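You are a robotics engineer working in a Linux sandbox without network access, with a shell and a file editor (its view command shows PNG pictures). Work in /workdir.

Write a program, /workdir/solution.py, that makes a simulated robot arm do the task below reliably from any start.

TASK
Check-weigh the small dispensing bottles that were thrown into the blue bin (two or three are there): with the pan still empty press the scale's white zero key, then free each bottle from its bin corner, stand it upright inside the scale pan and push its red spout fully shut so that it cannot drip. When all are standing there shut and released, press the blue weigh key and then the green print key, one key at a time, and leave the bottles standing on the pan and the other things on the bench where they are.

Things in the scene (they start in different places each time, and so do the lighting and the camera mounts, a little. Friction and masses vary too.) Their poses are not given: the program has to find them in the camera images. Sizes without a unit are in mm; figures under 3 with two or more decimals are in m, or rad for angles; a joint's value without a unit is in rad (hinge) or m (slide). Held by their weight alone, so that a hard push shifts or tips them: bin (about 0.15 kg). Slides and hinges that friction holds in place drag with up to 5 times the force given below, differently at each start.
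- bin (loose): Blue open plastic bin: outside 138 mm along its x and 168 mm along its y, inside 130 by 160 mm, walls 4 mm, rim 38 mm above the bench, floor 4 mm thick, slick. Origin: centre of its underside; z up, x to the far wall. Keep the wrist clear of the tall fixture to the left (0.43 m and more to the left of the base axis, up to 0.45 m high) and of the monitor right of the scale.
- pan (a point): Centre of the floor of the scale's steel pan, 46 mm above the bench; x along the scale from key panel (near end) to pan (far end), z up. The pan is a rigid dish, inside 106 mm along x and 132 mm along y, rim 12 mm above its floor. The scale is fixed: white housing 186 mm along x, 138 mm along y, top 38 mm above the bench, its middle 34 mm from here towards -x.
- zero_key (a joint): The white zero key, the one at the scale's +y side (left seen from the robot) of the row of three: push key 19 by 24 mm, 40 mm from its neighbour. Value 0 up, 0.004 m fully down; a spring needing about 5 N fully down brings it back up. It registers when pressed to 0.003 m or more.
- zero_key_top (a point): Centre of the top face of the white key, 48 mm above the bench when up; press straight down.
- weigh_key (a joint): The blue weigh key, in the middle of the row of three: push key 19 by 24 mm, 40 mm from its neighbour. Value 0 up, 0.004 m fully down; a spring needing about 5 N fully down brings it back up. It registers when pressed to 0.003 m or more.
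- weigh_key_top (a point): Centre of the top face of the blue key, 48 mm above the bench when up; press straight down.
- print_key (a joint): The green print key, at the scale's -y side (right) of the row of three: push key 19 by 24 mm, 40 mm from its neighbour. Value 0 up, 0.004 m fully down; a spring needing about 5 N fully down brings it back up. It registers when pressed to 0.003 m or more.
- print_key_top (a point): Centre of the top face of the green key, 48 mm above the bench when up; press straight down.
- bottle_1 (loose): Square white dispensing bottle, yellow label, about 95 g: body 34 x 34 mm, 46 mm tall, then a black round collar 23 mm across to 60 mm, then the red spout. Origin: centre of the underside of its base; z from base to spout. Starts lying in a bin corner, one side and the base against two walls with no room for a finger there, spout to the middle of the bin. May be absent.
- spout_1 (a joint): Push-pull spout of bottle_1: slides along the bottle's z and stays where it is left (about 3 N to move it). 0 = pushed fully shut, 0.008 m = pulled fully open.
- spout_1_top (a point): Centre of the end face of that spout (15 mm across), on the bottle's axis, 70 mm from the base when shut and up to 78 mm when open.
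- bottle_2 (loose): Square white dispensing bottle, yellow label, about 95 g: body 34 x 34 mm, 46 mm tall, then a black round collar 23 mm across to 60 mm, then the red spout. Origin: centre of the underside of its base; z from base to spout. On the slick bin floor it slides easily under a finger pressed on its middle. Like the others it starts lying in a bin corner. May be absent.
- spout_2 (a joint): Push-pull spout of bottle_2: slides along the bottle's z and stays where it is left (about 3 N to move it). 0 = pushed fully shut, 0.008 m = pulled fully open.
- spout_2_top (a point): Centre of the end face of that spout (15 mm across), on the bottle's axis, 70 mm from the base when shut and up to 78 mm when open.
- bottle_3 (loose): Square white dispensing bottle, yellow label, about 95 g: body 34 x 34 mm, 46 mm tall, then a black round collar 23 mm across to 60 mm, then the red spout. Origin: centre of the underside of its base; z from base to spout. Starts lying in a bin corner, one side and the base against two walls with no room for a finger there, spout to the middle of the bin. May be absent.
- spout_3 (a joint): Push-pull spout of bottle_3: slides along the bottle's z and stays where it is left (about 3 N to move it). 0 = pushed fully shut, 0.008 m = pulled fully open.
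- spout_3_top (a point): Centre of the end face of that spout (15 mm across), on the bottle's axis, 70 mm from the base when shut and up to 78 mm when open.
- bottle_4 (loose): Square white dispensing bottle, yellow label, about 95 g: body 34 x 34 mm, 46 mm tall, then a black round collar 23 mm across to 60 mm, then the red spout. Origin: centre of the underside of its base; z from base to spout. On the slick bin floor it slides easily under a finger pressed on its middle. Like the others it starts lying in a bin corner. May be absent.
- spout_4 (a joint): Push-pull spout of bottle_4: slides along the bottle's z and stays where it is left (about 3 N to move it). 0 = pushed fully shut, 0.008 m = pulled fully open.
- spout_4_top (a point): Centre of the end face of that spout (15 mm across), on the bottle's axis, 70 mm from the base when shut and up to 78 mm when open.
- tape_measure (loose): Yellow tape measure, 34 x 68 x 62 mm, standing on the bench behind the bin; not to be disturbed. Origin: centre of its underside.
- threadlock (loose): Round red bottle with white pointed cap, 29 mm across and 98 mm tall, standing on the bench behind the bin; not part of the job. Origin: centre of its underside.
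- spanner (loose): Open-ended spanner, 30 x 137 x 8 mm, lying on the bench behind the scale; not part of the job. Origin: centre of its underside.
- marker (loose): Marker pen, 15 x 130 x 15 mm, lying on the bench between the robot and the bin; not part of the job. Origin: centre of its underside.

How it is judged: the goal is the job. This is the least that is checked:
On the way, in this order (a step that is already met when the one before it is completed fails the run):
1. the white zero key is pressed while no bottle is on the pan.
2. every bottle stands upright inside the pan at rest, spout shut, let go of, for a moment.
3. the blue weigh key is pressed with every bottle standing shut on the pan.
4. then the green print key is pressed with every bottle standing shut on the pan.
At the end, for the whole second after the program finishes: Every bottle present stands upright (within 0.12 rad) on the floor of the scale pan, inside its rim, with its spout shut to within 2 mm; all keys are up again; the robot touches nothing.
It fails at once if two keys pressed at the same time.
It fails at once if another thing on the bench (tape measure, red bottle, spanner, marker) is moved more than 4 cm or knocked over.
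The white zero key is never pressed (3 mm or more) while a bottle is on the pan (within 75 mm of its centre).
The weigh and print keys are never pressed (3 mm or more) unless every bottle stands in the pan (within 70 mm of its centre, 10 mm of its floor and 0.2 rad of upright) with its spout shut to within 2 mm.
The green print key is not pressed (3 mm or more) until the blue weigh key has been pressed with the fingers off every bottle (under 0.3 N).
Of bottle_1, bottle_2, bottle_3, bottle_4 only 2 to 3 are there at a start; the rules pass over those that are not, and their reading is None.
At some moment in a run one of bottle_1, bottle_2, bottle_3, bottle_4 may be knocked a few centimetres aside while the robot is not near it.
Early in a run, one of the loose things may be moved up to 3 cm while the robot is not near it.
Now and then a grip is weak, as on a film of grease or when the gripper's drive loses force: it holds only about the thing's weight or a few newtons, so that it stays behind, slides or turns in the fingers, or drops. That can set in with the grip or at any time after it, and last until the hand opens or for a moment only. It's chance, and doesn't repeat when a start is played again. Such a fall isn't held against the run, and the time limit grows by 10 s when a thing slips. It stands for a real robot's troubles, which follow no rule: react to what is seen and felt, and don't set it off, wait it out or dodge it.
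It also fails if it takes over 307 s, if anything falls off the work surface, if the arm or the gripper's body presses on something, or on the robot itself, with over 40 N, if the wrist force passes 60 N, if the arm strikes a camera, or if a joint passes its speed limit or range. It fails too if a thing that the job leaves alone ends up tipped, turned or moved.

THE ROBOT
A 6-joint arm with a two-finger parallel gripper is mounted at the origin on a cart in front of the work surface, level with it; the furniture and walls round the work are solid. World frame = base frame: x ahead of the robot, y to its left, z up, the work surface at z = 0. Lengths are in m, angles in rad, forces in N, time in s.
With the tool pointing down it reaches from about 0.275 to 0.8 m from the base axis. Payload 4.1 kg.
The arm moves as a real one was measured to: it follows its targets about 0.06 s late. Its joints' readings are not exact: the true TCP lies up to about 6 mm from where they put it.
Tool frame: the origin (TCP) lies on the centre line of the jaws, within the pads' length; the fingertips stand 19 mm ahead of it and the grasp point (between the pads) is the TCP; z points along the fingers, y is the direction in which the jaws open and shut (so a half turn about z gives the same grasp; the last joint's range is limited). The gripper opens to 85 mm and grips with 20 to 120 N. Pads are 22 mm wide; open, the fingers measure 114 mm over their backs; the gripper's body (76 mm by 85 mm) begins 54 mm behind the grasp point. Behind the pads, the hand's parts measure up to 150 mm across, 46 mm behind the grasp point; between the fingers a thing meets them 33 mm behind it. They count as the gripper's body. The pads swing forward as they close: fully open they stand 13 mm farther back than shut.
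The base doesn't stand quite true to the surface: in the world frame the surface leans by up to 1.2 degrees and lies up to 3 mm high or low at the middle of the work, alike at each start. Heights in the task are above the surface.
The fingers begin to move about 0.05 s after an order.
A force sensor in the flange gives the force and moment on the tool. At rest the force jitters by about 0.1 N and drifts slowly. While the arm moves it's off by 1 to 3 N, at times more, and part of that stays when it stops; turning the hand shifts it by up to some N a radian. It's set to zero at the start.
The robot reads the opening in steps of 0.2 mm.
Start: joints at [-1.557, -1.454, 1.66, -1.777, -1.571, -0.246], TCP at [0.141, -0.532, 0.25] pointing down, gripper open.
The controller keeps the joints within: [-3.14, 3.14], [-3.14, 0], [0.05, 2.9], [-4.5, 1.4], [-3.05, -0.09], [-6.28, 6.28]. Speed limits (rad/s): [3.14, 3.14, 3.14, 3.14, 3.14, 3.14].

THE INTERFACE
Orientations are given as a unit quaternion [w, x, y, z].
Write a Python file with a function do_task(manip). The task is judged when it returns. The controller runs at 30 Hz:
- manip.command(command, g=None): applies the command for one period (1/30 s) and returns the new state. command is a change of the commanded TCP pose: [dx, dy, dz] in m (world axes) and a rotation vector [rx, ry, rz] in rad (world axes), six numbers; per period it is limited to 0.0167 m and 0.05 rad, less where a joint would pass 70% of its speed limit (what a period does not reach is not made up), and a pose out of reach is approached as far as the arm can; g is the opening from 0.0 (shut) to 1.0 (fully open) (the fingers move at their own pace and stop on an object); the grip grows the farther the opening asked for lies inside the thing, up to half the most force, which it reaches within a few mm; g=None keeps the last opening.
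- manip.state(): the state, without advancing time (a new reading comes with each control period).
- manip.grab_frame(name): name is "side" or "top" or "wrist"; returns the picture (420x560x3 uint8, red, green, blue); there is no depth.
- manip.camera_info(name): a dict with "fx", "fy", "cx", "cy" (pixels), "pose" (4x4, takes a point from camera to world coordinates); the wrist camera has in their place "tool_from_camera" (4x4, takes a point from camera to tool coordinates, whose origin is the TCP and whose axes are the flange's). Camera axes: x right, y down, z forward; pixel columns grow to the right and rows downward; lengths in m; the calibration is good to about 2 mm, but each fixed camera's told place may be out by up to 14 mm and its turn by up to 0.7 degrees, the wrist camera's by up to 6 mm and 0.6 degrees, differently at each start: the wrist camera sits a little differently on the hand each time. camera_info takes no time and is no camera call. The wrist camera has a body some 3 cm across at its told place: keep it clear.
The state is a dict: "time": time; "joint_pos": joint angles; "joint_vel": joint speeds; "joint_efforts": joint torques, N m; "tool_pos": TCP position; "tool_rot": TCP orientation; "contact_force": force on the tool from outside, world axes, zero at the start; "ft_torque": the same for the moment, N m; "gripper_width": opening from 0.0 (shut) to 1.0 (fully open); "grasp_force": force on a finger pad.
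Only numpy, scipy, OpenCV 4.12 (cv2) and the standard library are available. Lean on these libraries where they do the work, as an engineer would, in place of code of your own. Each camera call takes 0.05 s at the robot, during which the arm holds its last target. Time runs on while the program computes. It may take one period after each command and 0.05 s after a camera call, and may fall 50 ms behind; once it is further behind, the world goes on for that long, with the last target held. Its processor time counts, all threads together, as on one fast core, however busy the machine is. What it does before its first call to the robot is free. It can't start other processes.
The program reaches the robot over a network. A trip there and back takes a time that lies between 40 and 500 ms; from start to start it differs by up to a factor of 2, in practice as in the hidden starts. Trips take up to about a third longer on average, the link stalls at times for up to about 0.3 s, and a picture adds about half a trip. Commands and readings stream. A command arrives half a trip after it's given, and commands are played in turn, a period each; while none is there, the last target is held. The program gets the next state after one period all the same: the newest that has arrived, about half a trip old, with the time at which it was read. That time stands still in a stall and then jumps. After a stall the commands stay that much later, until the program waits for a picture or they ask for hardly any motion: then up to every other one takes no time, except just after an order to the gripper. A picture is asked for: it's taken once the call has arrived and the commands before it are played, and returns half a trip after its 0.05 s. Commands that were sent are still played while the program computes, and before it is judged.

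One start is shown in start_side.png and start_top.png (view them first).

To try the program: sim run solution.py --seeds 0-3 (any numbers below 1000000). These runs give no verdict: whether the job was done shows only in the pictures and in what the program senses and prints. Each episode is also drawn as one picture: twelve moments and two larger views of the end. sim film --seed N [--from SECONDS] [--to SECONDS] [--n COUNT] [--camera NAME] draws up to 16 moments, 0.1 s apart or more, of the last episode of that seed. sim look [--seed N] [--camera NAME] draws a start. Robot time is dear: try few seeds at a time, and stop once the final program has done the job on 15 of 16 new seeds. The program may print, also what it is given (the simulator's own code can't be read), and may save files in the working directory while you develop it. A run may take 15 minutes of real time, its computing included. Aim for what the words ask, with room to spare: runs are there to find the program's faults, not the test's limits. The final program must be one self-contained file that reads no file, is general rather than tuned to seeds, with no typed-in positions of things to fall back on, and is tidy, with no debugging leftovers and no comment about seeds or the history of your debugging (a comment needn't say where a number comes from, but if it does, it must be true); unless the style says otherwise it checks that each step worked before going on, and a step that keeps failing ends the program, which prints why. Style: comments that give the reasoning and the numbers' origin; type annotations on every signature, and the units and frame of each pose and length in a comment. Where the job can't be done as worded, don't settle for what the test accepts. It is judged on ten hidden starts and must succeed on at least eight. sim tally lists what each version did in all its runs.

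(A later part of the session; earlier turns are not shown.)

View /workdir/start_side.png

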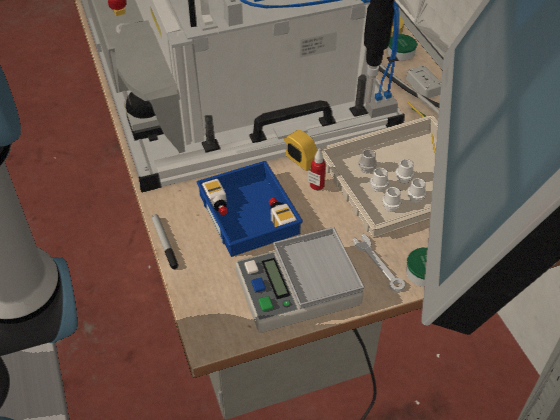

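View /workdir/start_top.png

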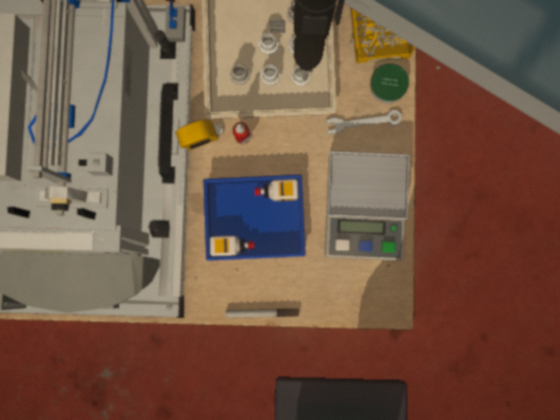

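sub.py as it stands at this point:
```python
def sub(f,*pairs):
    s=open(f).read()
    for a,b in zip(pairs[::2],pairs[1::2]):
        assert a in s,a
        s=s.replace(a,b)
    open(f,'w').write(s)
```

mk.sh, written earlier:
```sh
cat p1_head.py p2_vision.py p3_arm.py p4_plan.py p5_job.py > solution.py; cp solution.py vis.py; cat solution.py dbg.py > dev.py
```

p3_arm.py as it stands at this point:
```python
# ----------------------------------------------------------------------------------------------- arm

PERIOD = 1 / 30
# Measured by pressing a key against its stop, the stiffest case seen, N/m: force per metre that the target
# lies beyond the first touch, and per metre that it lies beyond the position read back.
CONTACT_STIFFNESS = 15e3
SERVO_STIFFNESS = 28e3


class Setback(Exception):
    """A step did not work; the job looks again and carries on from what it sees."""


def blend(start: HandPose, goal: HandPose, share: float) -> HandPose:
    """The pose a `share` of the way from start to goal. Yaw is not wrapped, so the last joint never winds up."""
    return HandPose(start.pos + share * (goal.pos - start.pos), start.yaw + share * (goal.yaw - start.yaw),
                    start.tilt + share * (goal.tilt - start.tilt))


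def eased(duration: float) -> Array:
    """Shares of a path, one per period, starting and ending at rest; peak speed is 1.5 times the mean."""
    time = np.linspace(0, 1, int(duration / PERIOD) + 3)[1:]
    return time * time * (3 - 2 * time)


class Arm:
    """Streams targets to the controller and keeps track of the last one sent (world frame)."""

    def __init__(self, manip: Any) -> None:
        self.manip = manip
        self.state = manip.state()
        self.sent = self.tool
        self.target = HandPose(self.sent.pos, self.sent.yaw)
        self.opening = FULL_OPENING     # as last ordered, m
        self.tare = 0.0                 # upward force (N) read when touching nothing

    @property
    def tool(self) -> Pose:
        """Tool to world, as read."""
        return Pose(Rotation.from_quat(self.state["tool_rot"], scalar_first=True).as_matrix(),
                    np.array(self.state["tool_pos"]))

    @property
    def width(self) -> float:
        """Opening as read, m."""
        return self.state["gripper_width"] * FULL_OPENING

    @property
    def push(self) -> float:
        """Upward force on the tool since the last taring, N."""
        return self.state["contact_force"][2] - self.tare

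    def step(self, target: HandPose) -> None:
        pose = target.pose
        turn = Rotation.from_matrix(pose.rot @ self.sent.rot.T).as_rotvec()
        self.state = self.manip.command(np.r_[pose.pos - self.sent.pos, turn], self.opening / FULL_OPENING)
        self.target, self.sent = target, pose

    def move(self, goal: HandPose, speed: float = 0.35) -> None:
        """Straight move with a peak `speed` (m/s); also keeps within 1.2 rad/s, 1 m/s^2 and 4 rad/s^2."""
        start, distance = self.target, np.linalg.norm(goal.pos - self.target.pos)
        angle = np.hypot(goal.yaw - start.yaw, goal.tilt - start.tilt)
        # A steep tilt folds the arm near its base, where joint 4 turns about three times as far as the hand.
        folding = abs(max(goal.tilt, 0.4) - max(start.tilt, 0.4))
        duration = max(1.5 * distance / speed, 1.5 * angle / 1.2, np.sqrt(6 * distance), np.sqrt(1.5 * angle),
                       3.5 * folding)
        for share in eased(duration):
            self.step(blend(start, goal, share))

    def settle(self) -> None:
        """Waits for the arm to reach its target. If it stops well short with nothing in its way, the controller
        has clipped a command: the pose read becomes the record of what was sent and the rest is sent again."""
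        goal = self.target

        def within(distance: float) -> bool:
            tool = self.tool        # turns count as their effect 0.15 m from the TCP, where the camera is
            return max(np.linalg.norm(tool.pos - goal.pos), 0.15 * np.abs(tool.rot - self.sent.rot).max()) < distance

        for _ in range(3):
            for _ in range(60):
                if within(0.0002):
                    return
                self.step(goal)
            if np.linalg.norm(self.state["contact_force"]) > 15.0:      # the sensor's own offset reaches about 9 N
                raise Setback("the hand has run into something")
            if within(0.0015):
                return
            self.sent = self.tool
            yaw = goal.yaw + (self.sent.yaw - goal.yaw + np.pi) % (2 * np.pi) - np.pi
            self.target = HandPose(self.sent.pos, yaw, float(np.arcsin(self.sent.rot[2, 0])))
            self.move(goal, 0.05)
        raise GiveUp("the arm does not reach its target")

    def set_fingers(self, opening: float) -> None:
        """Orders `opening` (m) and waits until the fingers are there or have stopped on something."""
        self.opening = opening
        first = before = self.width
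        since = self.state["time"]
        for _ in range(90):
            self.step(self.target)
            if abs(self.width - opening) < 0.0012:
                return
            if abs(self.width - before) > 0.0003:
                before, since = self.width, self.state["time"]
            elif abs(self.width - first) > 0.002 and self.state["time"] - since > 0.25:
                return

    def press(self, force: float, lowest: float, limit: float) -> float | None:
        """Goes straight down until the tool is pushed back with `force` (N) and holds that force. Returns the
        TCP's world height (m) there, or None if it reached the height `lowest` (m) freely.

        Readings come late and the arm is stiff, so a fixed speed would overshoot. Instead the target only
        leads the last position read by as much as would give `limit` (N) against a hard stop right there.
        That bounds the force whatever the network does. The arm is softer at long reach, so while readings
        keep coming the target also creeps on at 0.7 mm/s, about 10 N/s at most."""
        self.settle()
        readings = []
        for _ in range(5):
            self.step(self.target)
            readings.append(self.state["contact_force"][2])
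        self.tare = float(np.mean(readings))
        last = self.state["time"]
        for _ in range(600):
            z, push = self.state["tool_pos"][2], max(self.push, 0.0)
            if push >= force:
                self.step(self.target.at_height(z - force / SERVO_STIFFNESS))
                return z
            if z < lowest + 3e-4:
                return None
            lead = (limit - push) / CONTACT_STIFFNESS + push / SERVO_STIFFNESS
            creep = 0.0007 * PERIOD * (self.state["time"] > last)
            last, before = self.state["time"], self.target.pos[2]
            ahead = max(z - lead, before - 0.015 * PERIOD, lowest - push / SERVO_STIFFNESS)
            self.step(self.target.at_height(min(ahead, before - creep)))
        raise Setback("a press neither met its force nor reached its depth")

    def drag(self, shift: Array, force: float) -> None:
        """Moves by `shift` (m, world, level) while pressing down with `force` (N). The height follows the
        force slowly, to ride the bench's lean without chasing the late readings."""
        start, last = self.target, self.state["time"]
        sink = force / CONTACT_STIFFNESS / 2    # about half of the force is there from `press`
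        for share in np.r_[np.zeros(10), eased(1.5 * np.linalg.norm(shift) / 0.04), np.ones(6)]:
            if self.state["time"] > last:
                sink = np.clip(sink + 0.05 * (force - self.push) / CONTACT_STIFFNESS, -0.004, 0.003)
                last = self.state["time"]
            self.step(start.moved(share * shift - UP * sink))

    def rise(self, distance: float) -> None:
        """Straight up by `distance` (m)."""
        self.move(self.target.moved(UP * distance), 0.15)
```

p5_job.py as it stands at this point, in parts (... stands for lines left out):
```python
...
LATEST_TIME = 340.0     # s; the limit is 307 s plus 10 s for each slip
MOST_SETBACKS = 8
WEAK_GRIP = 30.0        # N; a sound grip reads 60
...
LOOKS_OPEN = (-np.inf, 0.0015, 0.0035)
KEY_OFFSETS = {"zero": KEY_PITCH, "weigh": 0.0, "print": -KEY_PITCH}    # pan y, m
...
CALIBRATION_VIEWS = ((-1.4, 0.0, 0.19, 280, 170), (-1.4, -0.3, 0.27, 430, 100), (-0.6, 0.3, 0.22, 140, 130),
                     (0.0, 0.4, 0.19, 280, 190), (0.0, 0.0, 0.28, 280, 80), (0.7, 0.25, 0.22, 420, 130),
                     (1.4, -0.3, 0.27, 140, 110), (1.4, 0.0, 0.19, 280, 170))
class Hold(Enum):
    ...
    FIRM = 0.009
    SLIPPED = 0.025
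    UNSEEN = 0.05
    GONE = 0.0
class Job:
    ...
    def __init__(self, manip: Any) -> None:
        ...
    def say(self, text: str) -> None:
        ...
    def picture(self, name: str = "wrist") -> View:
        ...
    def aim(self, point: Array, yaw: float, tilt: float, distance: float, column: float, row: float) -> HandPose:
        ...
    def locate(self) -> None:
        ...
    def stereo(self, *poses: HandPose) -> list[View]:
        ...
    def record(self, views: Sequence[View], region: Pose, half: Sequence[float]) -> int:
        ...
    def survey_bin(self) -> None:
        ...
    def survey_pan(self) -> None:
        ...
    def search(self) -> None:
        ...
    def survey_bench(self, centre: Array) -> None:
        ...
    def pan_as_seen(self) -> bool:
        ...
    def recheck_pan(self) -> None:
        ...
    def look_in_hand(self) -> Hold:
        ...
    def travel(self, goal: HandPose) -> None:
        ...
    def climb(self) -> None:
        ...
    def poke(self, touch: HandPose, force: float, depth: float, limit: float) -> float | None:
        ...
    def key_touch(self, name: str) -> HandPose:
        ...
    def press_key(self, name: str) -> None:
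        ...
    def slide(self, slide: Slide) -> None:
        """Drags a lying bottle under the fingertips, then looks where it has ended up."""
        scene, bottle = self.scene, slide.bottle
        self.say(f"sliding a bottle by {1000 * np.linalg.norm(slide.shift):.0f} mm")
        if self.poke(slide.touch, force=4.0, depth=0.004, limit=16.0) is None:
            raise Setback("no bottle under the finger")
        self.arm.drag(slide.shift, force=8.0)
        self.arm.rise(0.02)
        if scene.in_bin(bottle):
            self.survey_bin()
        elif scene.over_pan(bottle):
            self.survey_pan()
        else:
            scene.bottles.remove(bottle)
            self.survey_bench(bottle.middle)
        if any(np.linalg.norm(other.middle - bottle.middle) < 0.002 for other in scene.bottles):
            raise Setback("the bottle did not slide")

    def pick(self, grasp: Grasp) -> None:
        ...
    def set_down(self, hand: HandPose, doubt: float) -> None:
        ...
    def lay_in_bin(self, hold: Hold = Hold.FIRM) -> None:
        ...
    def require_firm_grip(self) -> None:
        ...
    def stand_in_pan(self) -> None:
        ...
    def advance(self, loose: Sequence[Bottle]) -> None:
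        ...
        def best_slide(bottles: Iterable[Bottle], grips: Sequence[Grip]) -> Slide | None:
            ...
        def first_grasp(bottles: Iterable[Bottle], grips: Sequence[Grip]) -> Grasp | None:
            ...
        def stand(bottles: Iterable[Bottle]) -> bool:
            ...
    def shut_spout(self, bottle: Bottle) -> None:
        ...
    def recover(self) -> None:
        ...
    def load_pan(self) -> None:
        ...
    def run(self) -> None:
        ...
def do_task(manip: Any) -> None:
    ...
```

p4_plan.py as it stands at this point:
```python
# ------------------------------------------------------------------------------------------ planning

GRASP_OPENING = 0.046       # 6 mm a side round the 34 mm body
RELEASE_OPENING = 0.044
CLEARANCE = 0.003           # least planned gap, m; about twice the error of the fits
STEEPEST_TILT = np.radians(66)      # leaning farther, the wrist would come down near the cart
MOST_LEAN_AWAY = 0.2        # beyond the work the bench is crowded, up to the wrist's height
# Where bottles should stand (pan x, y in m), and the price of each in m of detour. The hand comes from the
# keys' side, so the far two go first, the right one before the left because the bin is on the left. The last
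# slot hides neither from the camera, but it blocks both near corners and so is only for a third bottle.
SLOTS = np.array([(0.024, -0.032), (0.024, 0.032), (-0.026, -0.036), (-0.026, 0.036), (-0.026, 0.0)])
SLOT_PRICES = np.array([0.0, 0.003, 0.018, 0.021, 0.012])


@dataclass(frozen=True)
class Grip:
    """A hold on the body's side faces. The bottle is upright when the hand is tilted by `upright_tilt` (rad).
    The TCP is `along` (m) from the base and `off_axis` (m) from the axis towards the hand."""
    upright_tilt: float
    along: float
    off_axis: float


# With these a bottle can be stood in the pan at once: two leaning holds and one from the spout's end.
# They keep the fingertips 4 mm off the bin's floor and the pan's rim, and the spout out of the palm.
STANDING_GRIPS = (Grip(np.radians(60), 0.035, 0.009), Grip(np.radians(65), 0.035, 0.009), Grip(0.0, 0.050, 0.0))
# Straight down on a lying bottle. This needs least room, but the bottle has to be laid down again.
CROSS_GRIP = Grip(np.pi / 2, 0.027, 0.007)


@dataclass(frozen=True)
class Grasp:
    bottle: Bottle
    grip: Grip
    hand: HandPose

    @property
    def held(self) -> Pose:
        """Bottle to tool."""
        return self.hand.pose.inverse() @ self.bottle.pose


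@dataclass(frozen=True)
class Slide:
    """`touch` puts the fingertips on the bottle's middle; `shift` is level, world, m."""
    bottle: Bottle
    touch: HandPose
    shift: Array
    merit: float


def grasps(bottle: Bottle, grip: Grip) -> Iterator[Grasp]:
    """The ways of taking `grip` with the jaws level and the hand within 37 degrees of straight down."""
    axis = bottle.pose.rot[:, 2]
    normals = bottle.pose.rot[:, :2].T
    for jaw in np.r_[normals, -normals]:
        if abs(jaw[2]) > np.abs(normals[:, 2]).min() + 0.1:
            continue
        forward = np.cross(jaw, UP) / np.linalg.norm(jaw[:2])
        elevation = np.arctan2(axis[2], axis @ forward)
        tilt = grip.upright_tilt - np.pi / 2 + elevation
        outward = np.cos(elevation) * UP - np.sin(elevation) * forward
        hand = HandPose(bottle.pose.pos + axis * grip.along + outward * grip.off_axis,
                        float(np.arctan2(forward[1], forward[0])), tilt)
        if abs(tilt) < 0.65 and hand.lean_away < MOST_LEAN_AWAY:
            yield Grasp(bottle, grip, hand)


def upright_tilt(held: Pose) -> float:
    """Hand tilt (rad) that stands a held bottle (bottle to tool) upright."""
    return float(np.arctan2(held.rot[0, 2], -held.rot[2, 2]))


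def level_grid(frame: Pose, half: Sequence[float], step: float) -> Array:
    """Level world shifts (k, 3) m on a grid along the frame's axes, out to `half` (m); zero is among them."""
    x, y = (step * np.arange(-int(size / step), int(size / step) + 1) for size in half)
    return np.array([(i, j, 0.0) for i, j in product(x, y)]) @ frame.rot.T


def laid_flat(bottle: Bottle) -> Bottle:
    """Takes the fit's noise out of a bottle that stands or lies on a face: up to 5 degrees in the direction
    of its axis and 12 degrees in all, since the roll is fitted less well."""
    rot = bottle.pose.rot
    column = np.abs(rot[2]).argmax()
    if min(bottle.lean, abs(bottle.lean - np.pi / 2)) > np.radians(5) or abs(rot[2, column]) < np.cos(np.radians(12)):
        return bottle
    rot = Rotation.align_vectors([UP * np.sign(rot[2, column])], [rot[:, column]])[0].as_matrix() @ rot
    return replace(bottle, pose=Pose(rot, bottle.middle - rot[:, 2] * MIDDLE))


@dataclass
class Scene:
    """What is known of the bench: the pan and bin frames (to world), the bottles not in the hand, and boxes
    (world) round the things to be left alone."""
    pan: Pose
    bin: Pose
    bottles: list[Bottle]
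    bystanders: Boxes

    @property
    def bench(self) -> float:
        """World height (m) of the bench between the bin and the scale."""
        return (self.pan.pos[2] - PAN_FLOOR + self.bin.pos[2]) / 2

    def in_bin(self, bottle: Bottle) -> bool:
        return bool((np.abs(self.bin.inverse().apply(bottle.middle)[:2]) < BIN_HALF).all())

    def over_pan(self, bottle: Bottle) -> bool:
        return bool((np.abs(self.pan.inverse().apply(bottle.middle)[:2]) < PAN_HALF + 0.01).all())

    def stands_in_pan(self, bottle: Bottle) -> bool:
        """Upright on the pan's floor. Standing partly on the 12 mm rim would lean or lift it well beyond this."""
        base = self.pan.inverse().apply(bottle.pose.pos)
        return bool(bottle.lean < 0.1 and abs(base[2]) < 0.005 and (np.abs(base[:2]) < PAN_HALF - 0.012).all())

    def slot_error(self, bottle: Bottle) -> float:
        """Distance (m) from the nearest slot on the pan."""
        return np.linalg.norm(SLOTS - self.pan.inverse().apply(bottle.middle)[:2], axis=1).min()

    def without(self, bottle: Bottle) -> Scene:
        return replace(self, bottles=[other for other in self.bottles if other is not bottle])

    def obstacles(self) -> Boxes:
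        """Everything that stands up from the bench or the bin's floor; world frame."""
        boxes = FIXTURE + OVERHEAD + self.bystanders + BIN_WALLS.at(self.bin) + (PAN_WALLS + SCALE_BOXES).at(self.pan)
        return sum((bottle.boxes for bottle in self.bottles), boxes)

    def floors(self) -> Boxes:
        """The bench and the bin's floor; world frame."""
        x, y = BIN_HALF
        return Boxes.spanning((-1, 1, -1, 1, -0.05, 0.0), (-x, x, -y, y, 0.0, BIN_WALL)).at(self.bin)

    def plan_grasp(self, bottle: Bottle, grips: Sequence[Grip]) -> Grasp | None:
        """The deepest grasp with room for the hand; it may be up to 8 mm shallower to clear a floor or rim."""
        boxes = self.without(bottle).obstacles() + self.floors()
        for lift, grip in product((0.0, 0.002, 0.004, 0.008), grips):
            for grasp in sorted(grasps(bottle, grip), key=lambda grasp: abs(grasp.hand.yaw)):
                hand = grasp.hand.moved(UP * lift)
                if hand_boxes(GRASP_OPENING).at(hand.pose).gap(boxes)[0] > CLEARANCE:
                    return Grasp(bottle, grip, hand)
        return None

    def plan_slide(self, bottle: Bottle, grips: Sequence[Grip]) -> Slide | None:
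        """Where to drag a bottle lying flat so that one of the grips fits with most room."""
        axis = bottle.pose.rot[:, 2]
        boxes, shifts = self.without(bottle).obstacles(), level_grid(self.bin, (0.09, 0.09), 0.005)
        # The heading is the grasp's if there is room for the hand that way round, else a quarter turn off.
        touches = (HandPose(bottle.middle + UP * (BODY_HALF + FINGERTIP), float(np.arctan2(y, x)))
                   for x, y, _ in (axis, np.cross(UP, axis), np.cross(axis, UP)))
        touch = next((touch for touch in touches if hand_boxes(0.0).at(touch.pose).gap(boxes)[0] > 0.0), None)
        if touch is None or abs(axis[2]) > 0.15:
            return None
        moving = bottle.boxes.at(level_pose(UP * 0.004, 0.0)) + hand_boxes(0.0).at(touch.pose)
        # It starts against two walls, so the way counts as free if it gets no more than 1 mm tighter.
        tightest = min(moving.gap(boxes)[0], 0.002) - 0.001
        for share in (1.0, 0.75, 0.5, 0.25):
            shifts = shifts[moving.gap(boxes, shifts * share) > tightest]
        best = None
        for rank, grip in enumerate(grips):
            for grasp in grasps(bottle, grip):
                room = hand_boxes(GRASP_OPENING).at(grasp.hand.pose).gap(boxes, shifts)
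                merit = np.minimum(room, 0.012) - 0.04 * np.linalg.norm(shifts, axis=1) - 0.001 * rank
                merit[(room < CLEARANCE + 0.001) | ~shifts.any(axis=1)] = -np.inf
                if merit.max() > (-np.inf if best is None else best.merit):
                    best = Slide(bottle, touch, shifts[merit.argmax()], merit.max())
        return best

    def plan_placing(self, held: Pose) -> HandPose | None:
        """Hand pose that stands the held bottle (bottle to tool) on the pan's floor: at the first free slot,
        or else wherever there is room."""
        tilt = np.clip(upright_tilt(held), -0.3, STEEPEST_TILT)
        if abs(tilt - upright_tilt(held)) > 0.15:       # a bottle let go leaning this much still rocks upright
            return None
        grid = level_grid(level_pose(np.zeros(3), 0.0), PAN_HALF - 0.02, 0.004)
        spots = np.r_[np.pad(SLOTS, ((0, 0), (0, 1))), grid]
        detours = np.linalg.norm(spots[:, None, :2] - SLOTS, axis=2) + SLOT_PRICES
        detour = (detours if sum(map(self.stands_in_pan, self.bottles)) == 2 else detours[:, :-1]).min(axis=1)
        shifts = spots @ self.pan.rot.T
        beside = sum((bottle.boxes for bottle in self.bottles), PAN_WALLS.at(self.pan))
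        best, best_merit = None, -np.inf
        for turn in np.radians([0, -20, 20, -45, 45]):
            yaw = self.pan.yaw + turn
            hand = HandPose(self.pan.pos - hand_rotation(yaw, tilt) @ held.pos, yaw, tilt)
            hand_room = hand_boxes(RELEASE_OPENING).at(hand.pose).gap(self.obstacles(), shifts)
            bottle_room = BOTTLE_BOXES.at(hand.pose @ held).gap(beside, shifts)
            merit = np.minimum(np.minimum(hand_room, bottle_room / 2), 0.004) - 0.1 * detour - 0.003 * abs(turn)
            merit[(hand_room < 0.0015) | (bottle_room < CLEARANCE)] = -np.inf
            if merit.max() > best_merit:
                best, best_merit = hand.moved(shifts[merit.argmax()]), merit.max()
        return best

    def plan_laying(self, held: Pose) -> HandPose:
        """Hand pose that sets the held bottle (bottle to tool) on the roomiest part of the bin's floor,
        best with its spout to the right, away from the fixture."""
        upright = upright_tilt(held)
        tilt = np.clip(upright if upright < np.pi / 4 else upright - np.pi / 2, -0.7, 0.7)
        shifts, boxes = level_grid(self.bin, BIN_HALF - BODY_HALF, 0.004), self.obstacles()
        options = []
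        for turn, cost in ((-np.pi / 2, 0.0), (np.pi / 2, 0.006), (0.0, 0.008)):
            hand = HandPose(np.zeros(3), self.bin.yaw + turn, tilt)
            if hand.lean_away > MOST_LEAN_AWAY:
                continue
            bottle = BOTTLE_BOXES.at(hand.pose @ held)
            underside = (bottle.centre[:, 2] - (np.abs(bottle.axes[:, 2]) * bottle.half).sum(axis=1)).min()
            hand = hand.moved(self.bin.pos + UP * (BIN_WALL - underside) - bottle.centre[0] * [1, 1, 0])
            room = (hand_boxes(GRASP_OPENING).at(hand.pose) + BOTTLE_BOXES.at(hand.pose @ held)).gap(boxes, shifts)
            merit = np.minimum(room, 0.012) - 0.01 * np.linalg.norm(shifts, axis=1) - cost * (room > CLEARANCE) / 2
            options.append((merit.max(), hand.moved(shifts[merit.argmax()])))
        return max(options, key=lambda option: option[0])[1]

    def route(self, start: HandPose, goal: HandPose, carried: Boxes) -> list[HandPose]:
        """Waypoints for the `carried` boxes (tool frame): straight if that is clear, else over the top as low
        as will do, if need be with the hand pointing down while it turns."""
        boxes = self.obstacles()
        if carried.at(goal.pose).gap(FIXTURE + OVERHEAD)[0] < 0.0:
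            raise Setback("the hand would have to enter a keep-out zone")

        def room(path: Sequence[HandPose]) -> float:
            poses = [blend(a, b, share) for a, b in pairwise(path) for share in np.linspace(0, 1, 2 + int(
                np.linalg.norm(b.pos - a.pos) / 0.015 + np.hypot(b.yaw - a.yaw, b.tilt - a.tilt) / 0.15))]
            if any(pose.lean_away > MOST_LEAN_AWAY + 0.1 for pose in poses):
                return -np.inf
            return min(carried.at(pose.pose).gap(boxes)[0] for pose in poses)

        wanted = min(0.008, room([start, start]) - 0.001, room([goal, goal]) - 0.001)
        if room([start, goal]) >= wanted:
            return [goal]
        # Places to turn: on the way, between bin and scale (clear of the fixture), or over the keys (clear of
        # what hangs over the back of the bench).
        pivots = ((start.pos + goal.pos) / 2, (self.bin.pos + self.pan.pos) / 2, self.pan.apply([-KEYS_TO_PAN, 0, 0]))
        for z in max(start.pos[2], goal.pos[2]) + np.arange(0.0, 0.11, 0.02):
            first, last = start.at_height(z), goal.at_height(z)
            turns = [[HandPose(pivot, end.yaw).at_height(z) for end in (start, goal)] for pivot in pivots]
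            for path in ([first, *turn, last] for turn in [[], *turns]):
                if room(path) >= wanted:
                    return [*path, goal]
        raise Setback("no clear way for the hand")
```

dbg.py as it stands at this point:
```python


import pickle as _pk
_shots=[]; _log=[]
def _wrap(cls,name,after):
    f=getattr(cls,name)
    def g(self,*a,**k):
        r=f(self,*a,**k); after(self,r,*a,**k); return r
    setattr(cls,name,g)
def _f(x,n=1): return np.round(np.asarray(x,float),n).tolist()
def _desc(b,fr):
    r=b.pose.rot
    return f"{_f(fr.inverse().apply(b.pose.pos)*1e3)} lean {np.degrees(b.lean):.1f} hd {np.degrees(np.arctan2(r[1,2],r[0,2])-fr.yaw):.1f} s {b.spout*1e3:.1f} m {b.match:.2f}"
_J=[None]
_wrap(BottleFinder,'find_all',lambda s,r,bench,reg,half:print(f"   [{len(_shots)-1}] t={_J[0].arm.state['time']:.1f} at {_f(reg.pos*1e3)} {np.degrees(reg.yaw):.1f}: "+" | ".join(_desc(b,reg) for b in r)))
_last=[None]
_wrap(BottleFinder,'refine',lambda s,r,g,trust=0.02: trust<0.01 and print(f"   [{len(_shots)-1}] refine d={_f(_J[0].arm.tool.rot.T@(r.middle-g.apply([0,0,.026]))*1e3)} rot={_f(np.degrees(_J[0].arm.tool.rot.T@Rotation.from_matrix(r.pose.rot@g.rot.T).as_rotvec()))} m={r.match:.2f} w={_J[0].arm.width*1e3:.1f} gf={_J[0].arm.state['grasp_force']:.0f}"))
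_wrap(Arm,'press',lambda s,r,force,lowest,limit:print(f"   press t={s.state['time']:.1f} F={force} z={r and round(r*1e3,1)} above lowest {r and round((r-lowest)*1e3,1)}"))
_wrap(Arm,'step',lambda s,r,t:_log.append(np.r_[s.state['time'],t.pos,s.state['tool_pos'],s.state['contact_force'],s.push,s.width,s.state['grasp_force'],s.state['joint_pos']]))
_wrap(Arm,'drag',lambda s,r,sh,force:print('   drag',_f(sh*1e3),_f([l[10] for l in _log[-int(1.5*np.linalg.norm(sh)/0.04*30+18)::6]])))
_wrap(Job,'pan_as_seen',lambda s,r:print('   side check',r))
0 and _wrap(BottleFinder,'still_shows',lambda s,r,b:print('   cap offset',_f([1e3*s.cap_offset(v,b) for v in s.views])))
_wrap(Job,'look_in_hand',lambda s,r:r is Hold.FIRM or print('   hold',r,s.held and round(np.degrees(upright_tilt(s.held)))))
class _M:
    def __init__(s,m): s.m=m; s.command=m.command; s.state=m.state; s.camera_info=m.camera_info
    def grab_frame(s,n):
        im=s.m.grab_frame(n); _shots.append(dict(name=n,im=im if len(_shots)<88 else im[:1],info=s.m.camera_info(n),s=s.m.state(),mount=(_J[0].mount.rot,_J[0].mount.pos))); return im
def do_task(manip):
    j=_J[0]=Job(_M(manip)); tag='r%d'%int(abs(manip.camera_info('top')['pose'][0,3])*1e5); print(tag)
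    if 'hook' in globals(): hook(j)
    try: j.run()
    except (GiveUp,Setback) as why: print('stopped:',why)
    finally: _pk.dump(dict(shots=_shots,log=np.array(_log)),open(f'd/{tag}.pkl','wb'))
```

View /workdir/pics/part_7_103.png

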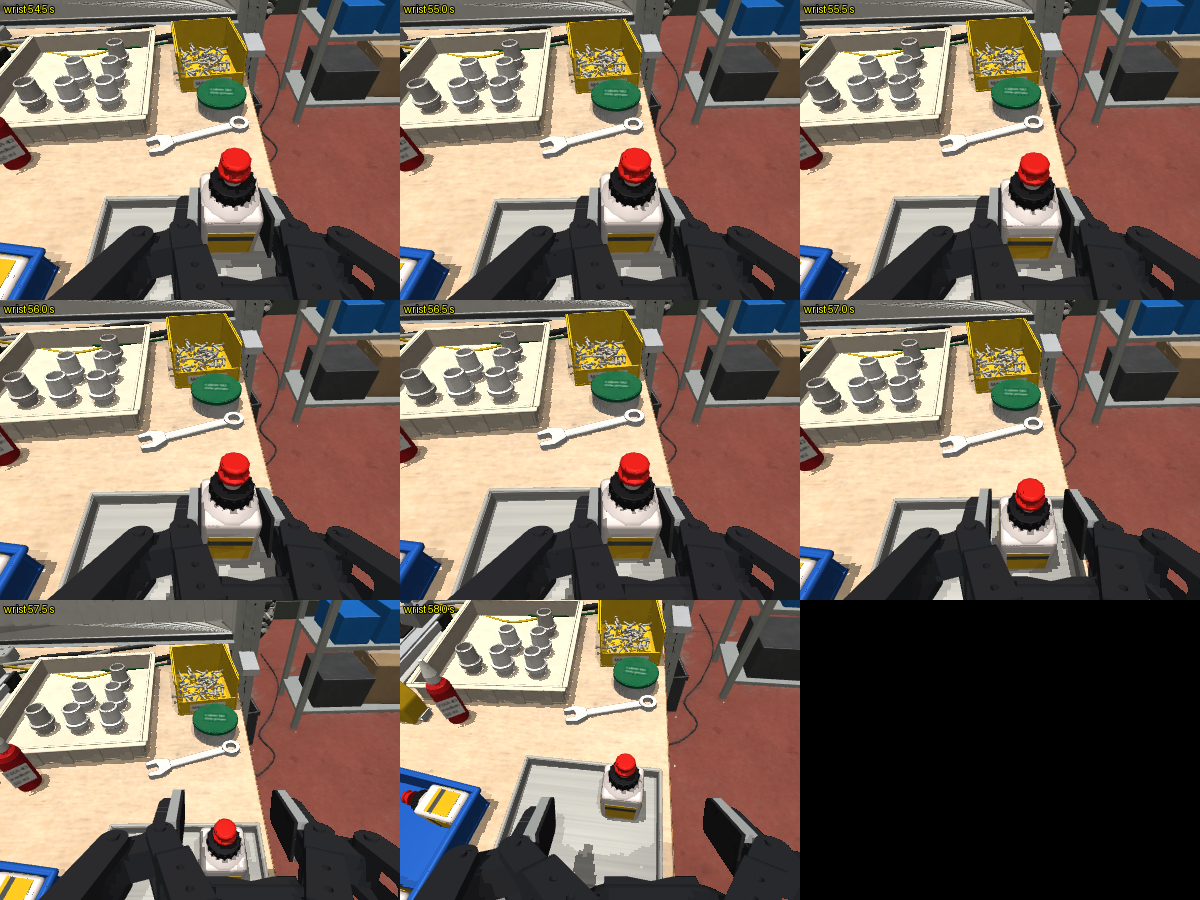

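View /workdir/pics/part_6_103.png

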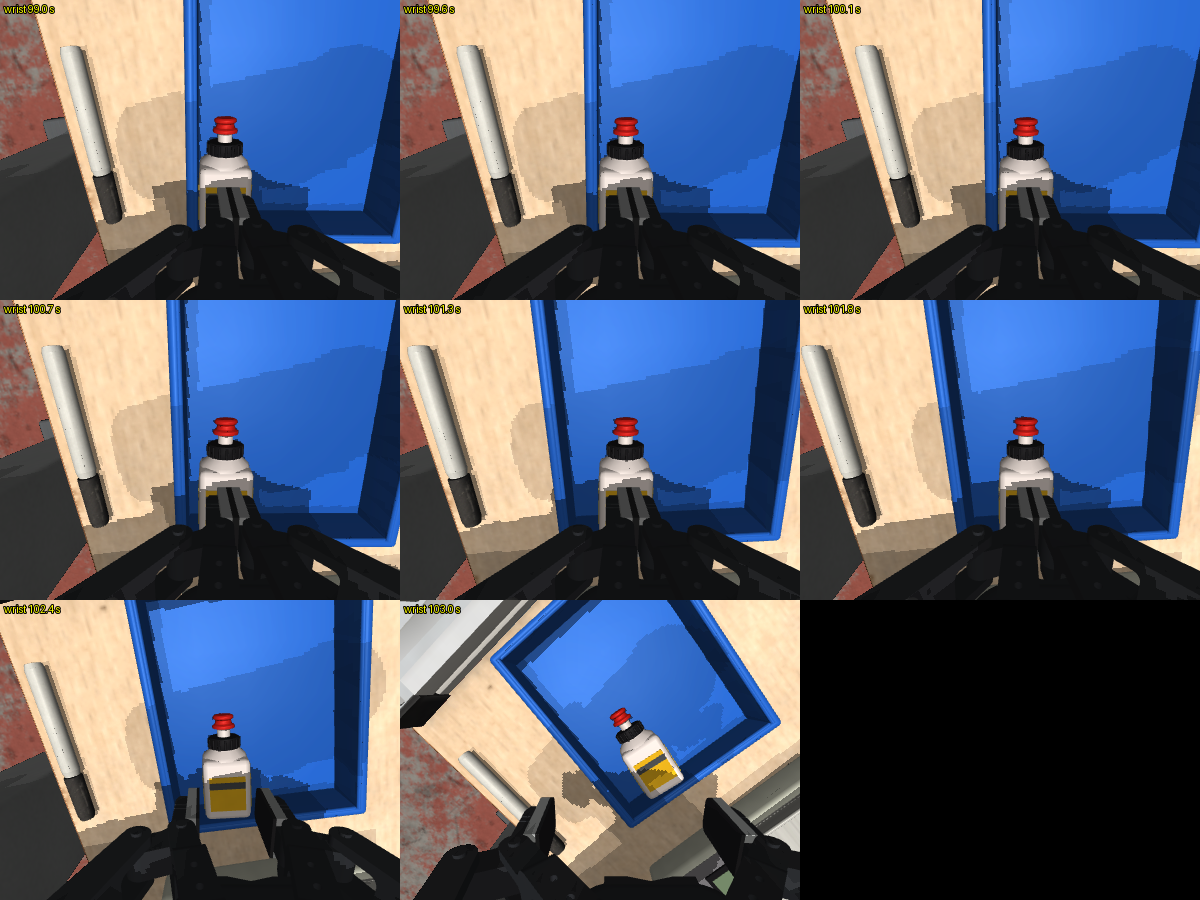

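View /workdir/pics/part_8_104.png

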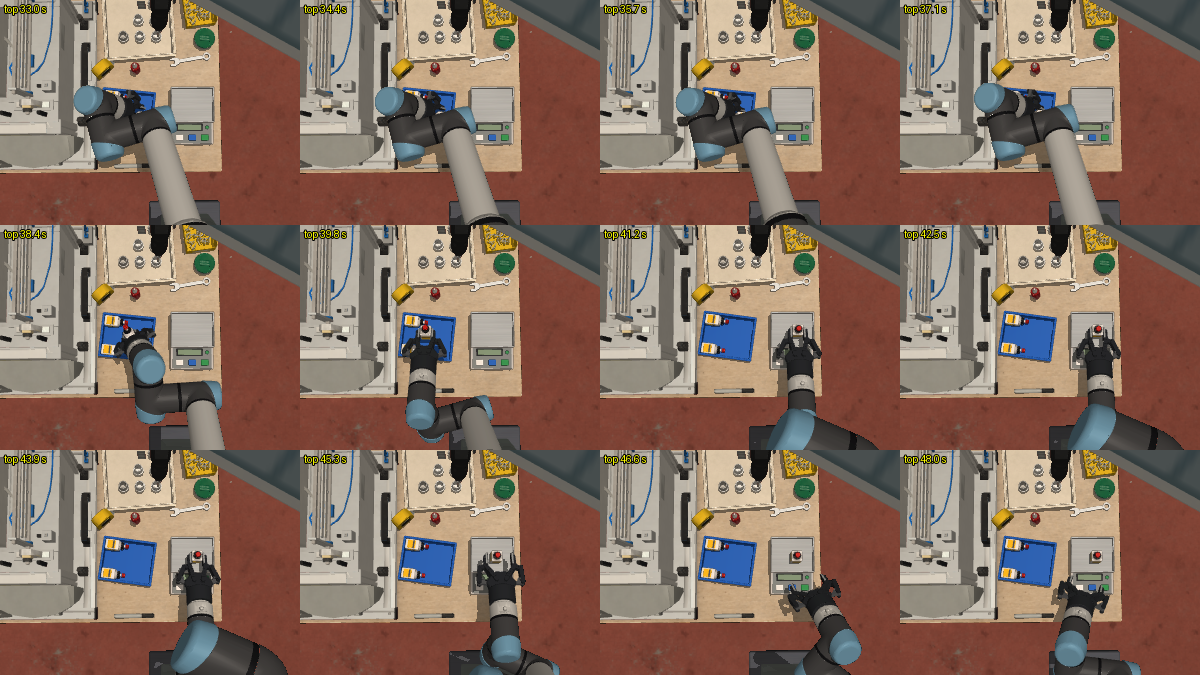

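```bash
cd /workdir && python - <<'E'
import pickle,glob,numpy as np
np.set_printoptions(precision=3,suppress=True,linewidth=150)
A=[];b=[]
for f in sorted(glob.glob('d/r*.pkl')):
    L=pickle.load(open(f,'rb'))['log']
    m=(L[:,11]<.002)&(L[:,10]>2)&(L[:,6]<.064)&(L[:,5]>.12)
    idx=np.where(m)[0]
    for g in np.split(idx,np.where(np.diff(idx)>5)[0]+1):
        if len(g)<30: continue
        S=L[g]; z=S[:,6]+S[:,10]*(1/15e3-1/28e3); d=S[-6:-3,4:6].mean(0)-S[8:11,4:6].mean(0); dz=z[-6:-3].mean()-z[8:11].mean()
        n=len(S); mid=S[n//2:n*3//4]; pre=L[g[0]-8:g[0]-3,7:9].mean(0)
        print(f,d*1e3,round(dz*1e3,2),'mu',round(np.linalg.norm(mid[:,7:9].mean(0)-pre)/(mid[:,10].mean()+.93),2),'N',S[12:-4,10].min().round(1),S[:,10].max().round(1))
        A.append(d);b.append(dz)
A=np.array(A);b=np.array(b);x=np.linalg.lstsq(A,b,rcond=None)[0];print(x*1e3,np.std(b-A@x)*1e3)
E
```

```text
d/r38818.pkl [34.965 -3.627] 0.6 mu 0.22 N 5.6 13.2
d/r38818.pkl [-39.958 -34.663] -0.36 mu 0.25 N 3.8 8.8
d/r38818.pkl [34.843 -4.731] 0.63 mu 0.16 N 5.2 11.5
d/r38874.pkl [30.07   2.398] 0.47 mu 0.17 N 5.7 11.4
d/r38874.pkl [-30.222   2.631] -0.49 mu 0.19 N 3.1 11.1
d/r38874.pkl [35.035  2.736] 0.54 mu 0.2 N 6.0 11.1
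d/r39104.pkl [35.133 -1.953] 0.6 mu 0.14 N 6.1 11.2
d/r39104.pkl [-29.844   1.725] -0.47 mu 0.14 N 3.2 9.8
d/r39104.pkl [34.832 -1.964] 0.57 mu 0.17 N 5.7 12.4
d/r39520.pkl [-34.701   1.796] -0.54 mu 0.14 N 3.4 12.8
d/r39520.pkl [-30.006  -4.148] -0.44 mu 0.19 N 3.0 10.7
d/r39520.pkl [35.174 -0.817] 0.58 mu 0.17 N 5.8 13.0
d/r39833.pkl [34.802 -4.612] 0.62 mu 0.21 N 5.7 12.5
d/r39833.pkl [-28.29   13.994] -0.51 mu 0.26 N 2.5 11.1
d/r39833.pkl [34.718 -4.735] 0.62 mu 0.21 N 6.7 12.5
d/r39833.pkl [ 9.896 -0.543] 0.19 mu 0.22 N 6.2 13.2
d/r40341.pkl [-15.064   1.704] -0.29 mu 0.21 N 2.0 15.0
d/r40341.pkl [33.934 -3.827] 0.59 mu 0.11 N 5.8 10.5
d/r40341.pkl [28.85 -3.21] 0.5 mu 0.15 N 5.4 9.7
d/r41060.pkl [34.798  4.974] 0.51 mu 0.21 N 6.1 10.4
d/r41060.pkl [29.809  4.223] 0.46 mu 0.21 N 6.6 12.0
d/r41060.pkl [-64.193  -9.133] -0.88 mu 0.21 N 3.4 11.2
d/r41451.pkl [30.497  1.428] 0.52 mu 0.2 N 6.2 12.9
d/r41451.pkl [-14.827   1.792] -0.26 mu 0.26 N 3.2 12.4
d/r41451.pkl [-34.642   4.129] -0.56 mu 0.33 N 3.0 11.1
d/r41781.pkl [-29.396   7.371] -0.52 mu 0.3 N 3.1 10.2
d/r41781.pkl [34.5   -8.025] 0.61 mu 0.2 N 6.2 13.0
[15.938 -8.073] 0.021109051691786472
```

```bash
cd /workdir && python - <<'E'
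from sub import sub
sub('p3_arm.py','''SERVO_STIFFNESS = 28e3
''','''SERVO_STIFFNESS = 28e3
# Rise of the bench per metre along world x, y, z, measured by sliding a finger in the bin. It comes from how
# the base stands, which the task sheet says is alike at each start.
BENCH_SLOPE = np.array([0.016, -0.008, 0.0])
''','''        """Moves by `shift` (m, world, level) while pressing down with `force` (N). The height follows the
        force slowly, to ride the bench's lean without chasing the late readings."""
        start, last = self.target, self.state["time"]
        sink = force / CONTACT_STIFFNESS / 2    # about half of the force is there from `press`
        for share in np.r_[np.zeros(10), eased(1.5 * np.linalg.norm(shift) / 0.04), np.ones(6)]:
            if self.state["time"] > last:
                sink = np.clip(sink + 0.05 * (force - self.push) / CONTACT_STIFFNESS, -0.004, 0.003)
                last = self.state["time"]
''','''        """After `press`, moves by `shift` (m, world, level) along the bench while pressing down with `force` (N).
        The height follows the force only slowly, so as not to chase the late readings."""
        start, last, sink = self.target, self.state["time"], 0.0
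        shift = shift + UP * (BENCH_SLOPE @ shift)
        for share in np.r_[np.zeros(20), eased(1.5 * np.linalg.norm(shift) / 0.03), np.ones(6)]:
            if self.state["time"] > last:
                sink = np.clip(sink + 0.04 * (force - self.push) / CONTACT_STIFFNESS, -0.004, 0.003)
                last = self.state["time"]
''')
sub('p5_job.py','''        """Drags a lying bottle under the fingertips, then looks where it has ended up."""''','''        """Drags a lying bottle under the fingertips, then looks where it has ended up. The pressure is light:
        at 10 N the bottle's friction was seen to take an otherwise empty bin along."""''','self.arm.drag(slide.shift, force=8.0)','self.arm.drag(slide.shift, force=3.0)')
sub('p4_plan.py','''        best = None
        for rank''','''        # Short slides are best, but ending 5 mm off the walls saves scraping the bin along.
        worth = 0.3 * np.minimum(moving.gap(boxes, shifts), 0.005) - 0.04 * np.linalg.norm(shifts, axis=1)
        best = None
        for rank''','''np.minimum(room, 0.012) - 0.04 * np.linalg.norm(shifts, axis=1) - 0.001 * rank''','''np.minimum(room, 0.012) + worth - 0.001 * rank''')
E
sed -i 's/shift)\/0.04\*30+18/shift)\/0.03*30+28/; s/norm(sh)\/0.04\*30+18/norm(sh)\/0.03*30+28/' dbg.py
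sh mk.sh; rm d/k*.txt; for a in "0 0 60" "0 2 40" "1 0 70" "2 0 40"; do python t4.py $a > "d/k${a// /_}.txt" 2>&1 & done; wait;  for f in d/k*.txt; do echo $f; grep -c 't=' $f; grep -E 'FAIL|NOROUTE|setback|Error' $f; awk '/ t=/{if(!n++||$4<a)a=$4; if(n==1||$8<b)b=$8; if(n==1||$10<c)c=$10}END{print a,b,c}' $f; tail -1 $f; done; head -5 d/k0_0_60.txt
sim run dev.py --seeds 102,103 | grep -v 'side check\|refine\|press t'; sim tally | tail -2
```

```text
d/k0_0_60.txt
60
0.013 0.023 0.045
[-1.55 -2.17  1.48 -4.46 -2.09 -1.93] [ 0.43 -0.87  2.7  -1.67 -0.89  2.03]
d/k0_2_40.txt
40
0.012 0.023 0.058
[-1.55 -2.12  1.48 -4.41 -2.09 -1.95] [ 0.43 -0.88  2.65 -1.66 -0.91  2.06]
d/k1_0_70.txt
70
0.012 0.020 0.045
[-1.55 -2.17  1.47 -4.46 -2.13 -2.75] [ 0.44 -0.87  2.7  -1.67 -0.87  3.28]
d/k2_0_40.txt
40
0.013 0.005 0.044
[-1.55 -2.17  1.48 -4.45 -2.41 -1.97] [ 0.41 -0.86  2.68 -1.67 -0.86  1.96]
0 t=120 furn 0.017 obst 0.017 hand 0.026 self 0.066 [ 81.08 -30.     0.5    0.18   0.03] S 55 G -30 (24,-32 y0) S 30 G -30 (24,32 y0) S 30 G -30 (-26,-0 y0)
1 t=117 furn 0.023 obst 0.023 hand 0.024 self 0.105 [ 93.77 -30.     0.49   0.17   0.03] S 35 G -30 (24,-32 y0) S 30 G -30 (24,32 y0) S 35 G -30 (-26,-0 y0)
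2 t=117 furn 0.029 obst 0.029 hand 0.029 self 0.101 [ 86.73 -25.     0.5    0.19   0.03] S 45 G -25 (24,-32 y0) S 53 G -30 (24,32 y0) S 35 G -30 (-26,-0 y0)
3 t=117 furn 0.014 obst 0.014 hand 0.026 self 0.068 [ 82.86 -30.     0.48   0.18   0.03] S 35 G -30 (24,-32 y0) S 32 G -25 (24,32 y0) S 35 G -30 (-26,0 y0)
4 t=117 furn 0.031 obst 0.031 hand 0.029 self 0.115 [ 90.15 -25.     0.54   0.18   0.03] S 30 G -30 (24,-32 y0) S 50 G -25 (24,32 y0) S 35 G -30 (-26,0 y0)
seed 102: ran (165.64 s, 1.34 s of it while the program computed)
  peaks (forces smoothed over 0.04 s; joint_speed as a share of its limit): {'wrist_N': 20.88, 'joint_speed': 0.48}
  printed:
    r42356
      18.1 s  zero key pressed
       [11] t=20.6 at [487.4, 227.7, 1.4] -4.4: [-37.8, 78.8, 18.3] lean 87.9 hd -90.2 s 6.9 m 0.99 | [-46.3, -78.6, 20.3] lean 89.4 hd 90.1 s 6.8 m 0.99 | [47.4, -78.3, 21.9] lean 90.1 hd 90.1 s 6.2 m 0.99
      20.6 s  3 bottles in the bin
      20.6 s  sliding a bottle by 30 mm
       drag [29.5, -7.3, 0.0] [10.3, 0.7, 2.0, 2.0, 2.6, 2.7, 2.5, 2.1, 2.5, 2.2, 1.8, 2.5, 2.6]
       [13] t=36.4 at [487.7, 227.9, 1.5] -4.5: [47.2, -78.0, 22.6] lean 89.9 hd 90.4 s 5.9 m 0.99 | [-8.7, 73.8, 19.5] lean 88.0 hd -89.9 s 6.8 m 0.99 | [-46.3, -78.3, 21.3] lean 89.7 hd 90.3 s 6.6 m 0.99
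      36.4 s  gripping a bottle with the hand tilted -30 degrees
      53.4 s  bottle set down in the pan
       [19] t=56.6 at [585.7, 14.7, 48.9] 1.0: [23.8, -32.0, 1.1] lean 0.9 hd 142.4 s 6.3 m 0.98
       [21] t=59.0 at [487.7, 227.9, 1.5] -4.6: [47.1, -78.1, 22.7] lean 90.2 hd 90.2 s 6.1 m 0.99 | [-46.5, -78.5, 20.9] lean 89.6 hd 90.1 s 6.7 m 0.99
      59.2 s  sliding a bottle by 30 mm
       drag [-29.5, 7.4, 0.0] [8.5, 1.9, 1.9, 2.2, 2.2, 2.0, 1.7, 1.8, 2.3, 2.7, 3.3, 2.6, 2.9]
       [24] t=69.2 at [487.7, 227.8, 1.5] -4.6: [17.9, -73.1, 21.4] lean 89.4 hd 90.7 s 5.9 m 0.99 | [-46.7, -78.8, 20.4] lean 89.8 hd 90.0 s 6.9 m 0.99
      69.4 s  gripping a bottle with the hand tilted -25 degrees
      85.8 s  bottle set down in the pan
       [32] t=89.2 at [585.7, 14.7, 48.9] 1.0: [23.9, -31.9, 1.1] lean 1.0 hd 144.9 s 6.3 m 0.98 | [23.0, 32.5, 0.3] lean 0.7 hd 148.2 s 5.3 m 0.98
       [34] t=91.9 at [487.7, 227.8, 1.5] -4.6: [-46.7, -78.7, 20.2] lean 89.5 hd 89.9 s 6.9 m 0.99
      92.1 s  sliding a bottle by 30 mm
       drag [30.3, 2.6, 0.0] [14.2, 1.7, 2.2, 2.4, 3.0, 3.2, 2.8, 2.3, 2.5, 2.7, 3.1, 2.6, 2.5]
       [37] t=102.1 at [487.7, 227.8, 1.5] -4.6: [-17.8, -73.4, 20.9] lean 89.1 hd 89.1 s 6.7 m 0.99
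     102.3 s  gripping a bottle with the hand tilted -25 degrees
     110.3 s  setback: no sound grip on the body
       [41] t=115.3 at [487.7, 227.8, 1.5] -4.6: [-18.5, -73.4, 21.1] lean 89.4 hd 88.7 s 6.8 m 0.99
       [43] t=118.4 at [585.7, 14.7, 48.9] 1.0: [23.9, -31.9, 1.1] lean 0.9 hd 145.0 s 6.4 m 0.98 | [23.0, 32.4, 0.6] lean 0.8 hd 151.5 s 5.3 m 0.98
     118.6 s  gripping a bottle with the hand tilted -25 degrees
     135.5 s  bottle set down in the pan
       [51] t=138.8 at [585.7, 14.7, 48.9] 1.0: [-26.6, 0.3, -0.4] lean 0.8 hd 138.3 s 6.7 m 0.97 | [23.0, 32.6, 0.5] lean 0.8 hd 157.9 s 5.2 m 0.87 | [24.0, -32.1, 1.2] lean 1.2 hd 145.9 s 6.4 m 0.85
     144.2 s  spout pushed shut
     148.1 s  spout pushed shut
     152.0 s  spout pushed shut
       [53] t=156.2 at [585.7, 14.7, 48.9] 1.0: [-26.5, 0.3, -0.5] lean 0.8 hd 145.3 s -0.3 m 0.97 | [24.2, -32.1, 1.0] lean 1.3 hd 151.3 s 0.8 m 0.92 | [23.2, 32.5, 0.6] lean 1.0 hd 155.7 s -0.1 m 0.92
     156.2 s  3 bottles stand in the pan; spouts seen open by at most 0.8 mm
     160.5 s  weigh key pressed
     163.6 s  print key pressed
     164.3 s  done
seed 103: ran (152.64 s, 1.29 s of it while the program computed)
  peaks (forces smoothed over 0.04 s; joint_speed as a share of its limit): {'wrist_N': 23.1, 'joint_speed': 0.49}
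  printed:
    r39833
      17.6 s  zero key pressed
       [11] t=20.0 at [511.9, 224.4, 1.1] -7.8: [-46.8, 77.7, 19.8] lean 87.8 hd -90.6 s 6.1 m 0.99 | [-47.2, -78.1, 20.9] lean 88.7 hd 89.9 s 6.0 m 0.99 | [47.4, -77.7, 22.7] lean 89.5 hd 90.5 s 7.4 m 0.94
      20.0 s  3 bottles in the bin
      20.0 s  sliding a bottle by 35 mm
       drag [34.7, -4.7, 0.0] [11.8, 2.0, 2.3, 2.6, 3.0, 3.0, 2.5, 3.2, 2.8, 2.2, 2.9, 2.6, 2.7, 2.7]
       [13] t=30.9 at [511.9, 224.4, 1.2] -7.8: [-12.4, 77.7, 20.3] lean 87.8 hd -90.1 s 6.0 m 0.99 | [-46.3, -78.1, 20.8] lean 88.8 hd 90.7 s 5.8 m 0.99 | [47.8, -77.5, 22.3] lean 88.7 hd 90.9 s 7.2 m 0.93
      30.9 s  gripping a bottle with the hand tilted -30 degrees
      46.8 s  bottle set down in the pan
       [19] t=50.1 at [546.0, 14.5, 48.4] -0.5: [23.7, -31.8, 1.6] lean 0.4 hd 154.9 s 8.0 m 0.98
       [21] t=52.5 at [511.8, 224.5, 1.1] -7.8: [-46.3, -77.9, 21.3] lean 88.7 hd 90.6 s 5.6 m 0.99 | [47.2, -77.7, 23.2] lean 89.5 hd 90.3 s 7.4 m 0.93
      52.7 s  a bottle on the pan seems to have moved
       [24] t=55.6 at [546.0, 14.5, 48.4] -0.5: [31.2, -47.6, -0.1] lean 1.6 hd -35.0 s 5.2 m 0.99
      55.7 s  sliding a bottle by 32 mm
       drag [-28.4, 14.0, 0.0] [10.0, 1.6, 2.0, 2.2, 2.1, 2.2, 1.9, 2.1, 2.1, 1.6, 2.7, 3.1, 3.1]
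       [27] t=65.3 at [511.9, 224.4, 1.2] -7.8: [18.2, -67.5, 22.1] lean 88.9 hd 91.0 s 7.3 m 0.99 | [-46.5, -77.9, 21.3] lean 89.0 hd 90.5 s 5.7 m 0.99
      65.5 s  gripping a bottle with the hand tilted -25 degrees
      80.5 s  bottle set down in the pan
       [35] t=84.0 at [546.0, 14.5, 48.4] -0.5: [31.0, -47.4, 0.0] lean 1.8 hd -38.6 s 5.2 m 0.99 | [22.5, 32.6, 1.7] lean 0.9 hd 104.1 s 9.1 m 0.98
       [37] t=86.5 at [511.8, 224.4, 1.1] -7.7: [-46.3, -78.1, 21.3] lean 89.3 hd 90.8 s 5.8 m 0.99
      86.6 s  sliding a bottle by 35 mm
       drag [35.4, 0.2, 0.0] [13.7, 2.4, 3.1, 2.7, 3.9, 3.5, 3.0, 2.7, 2.8, 2.9, 2.9, 2.9, 2.8, 3.0]
       [40] t=96.4 at [511.8, 224.4, 1.3] -7.8: [-12.1, -73.1, 22.0] lean 89.3 hd 90.1 s 5.8 m 0.99
      96.5 s  gripping a bottle with the hand tilted -25 degrees
     112.4 s  bottle set down in the pan
       [48] t=115.7 at [546.0, 14.5, 48.4] -0.5: [31.0, -47.5, -0.1] lean 1.9 hd -40.5 s 4.9 m 0.98 | [-26.8, 0.4, 1.2] lean 0.5 hd 119.8 s 5.5 m 0.97 | [22.4, 32.9, 1.8] lean 0.6 hd 85.3 s 8.8 m 0.86
     120.5 s  spout pushed shut
     123.7 s  spout pushed shut
     127.9 s  spout pushed shut
       [50] t=132.9 at [546.0, 14.5, 48.4] -0.5: [30.9, -47.5, 1.3] lean 0.5 hd -34.5 s 2.0 m 0.99 | [-26.6, 0.3, 1.0] lean 0.7 hd 125.8 s -0.3 m 0.97 | [22.8, 33.0, 2.3] lean 1.0 hd 157.0 s 1.6 m 0.92
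     132.9 s  a spout still looks 2.0 mm open
     136.5 s  spout pushed shut
     139.1 s  spout pushed shut
       [52] t=144.0 at [546.0, 14.5, 48.4] -0.5: [30.9, -47.5, 1.3] lean 0.5 hd -23.0 s 2.2 m 0.99 | [-26.7, 0.4, 1.1] lean 0.6 hd 118.8 s -0.6 m 0.97 | [22.8, 32.9, 2.4] lean 1.1 hd 155.4 s 1.6 m 0.92
     144.0 s  3 bottles stand in the pan; spouts seen open by at most 2.2 mm
     147.7 s  weigh key pressed
     150.6 s  print key pressed
     151.3 s  done
seed 102 drawn, picture: /workdir/pics/film_37_102.png
seed 103 drawn, picture: /workdir/pics/film_37_103.png
2 run
version 16, dev.py: 2 runs, on seeds 102-103; peak wrist force 23 N, highest fall 0 mm, largest shift of a thing to be left alone 2 mm
The program as it stands hasn't run.
```

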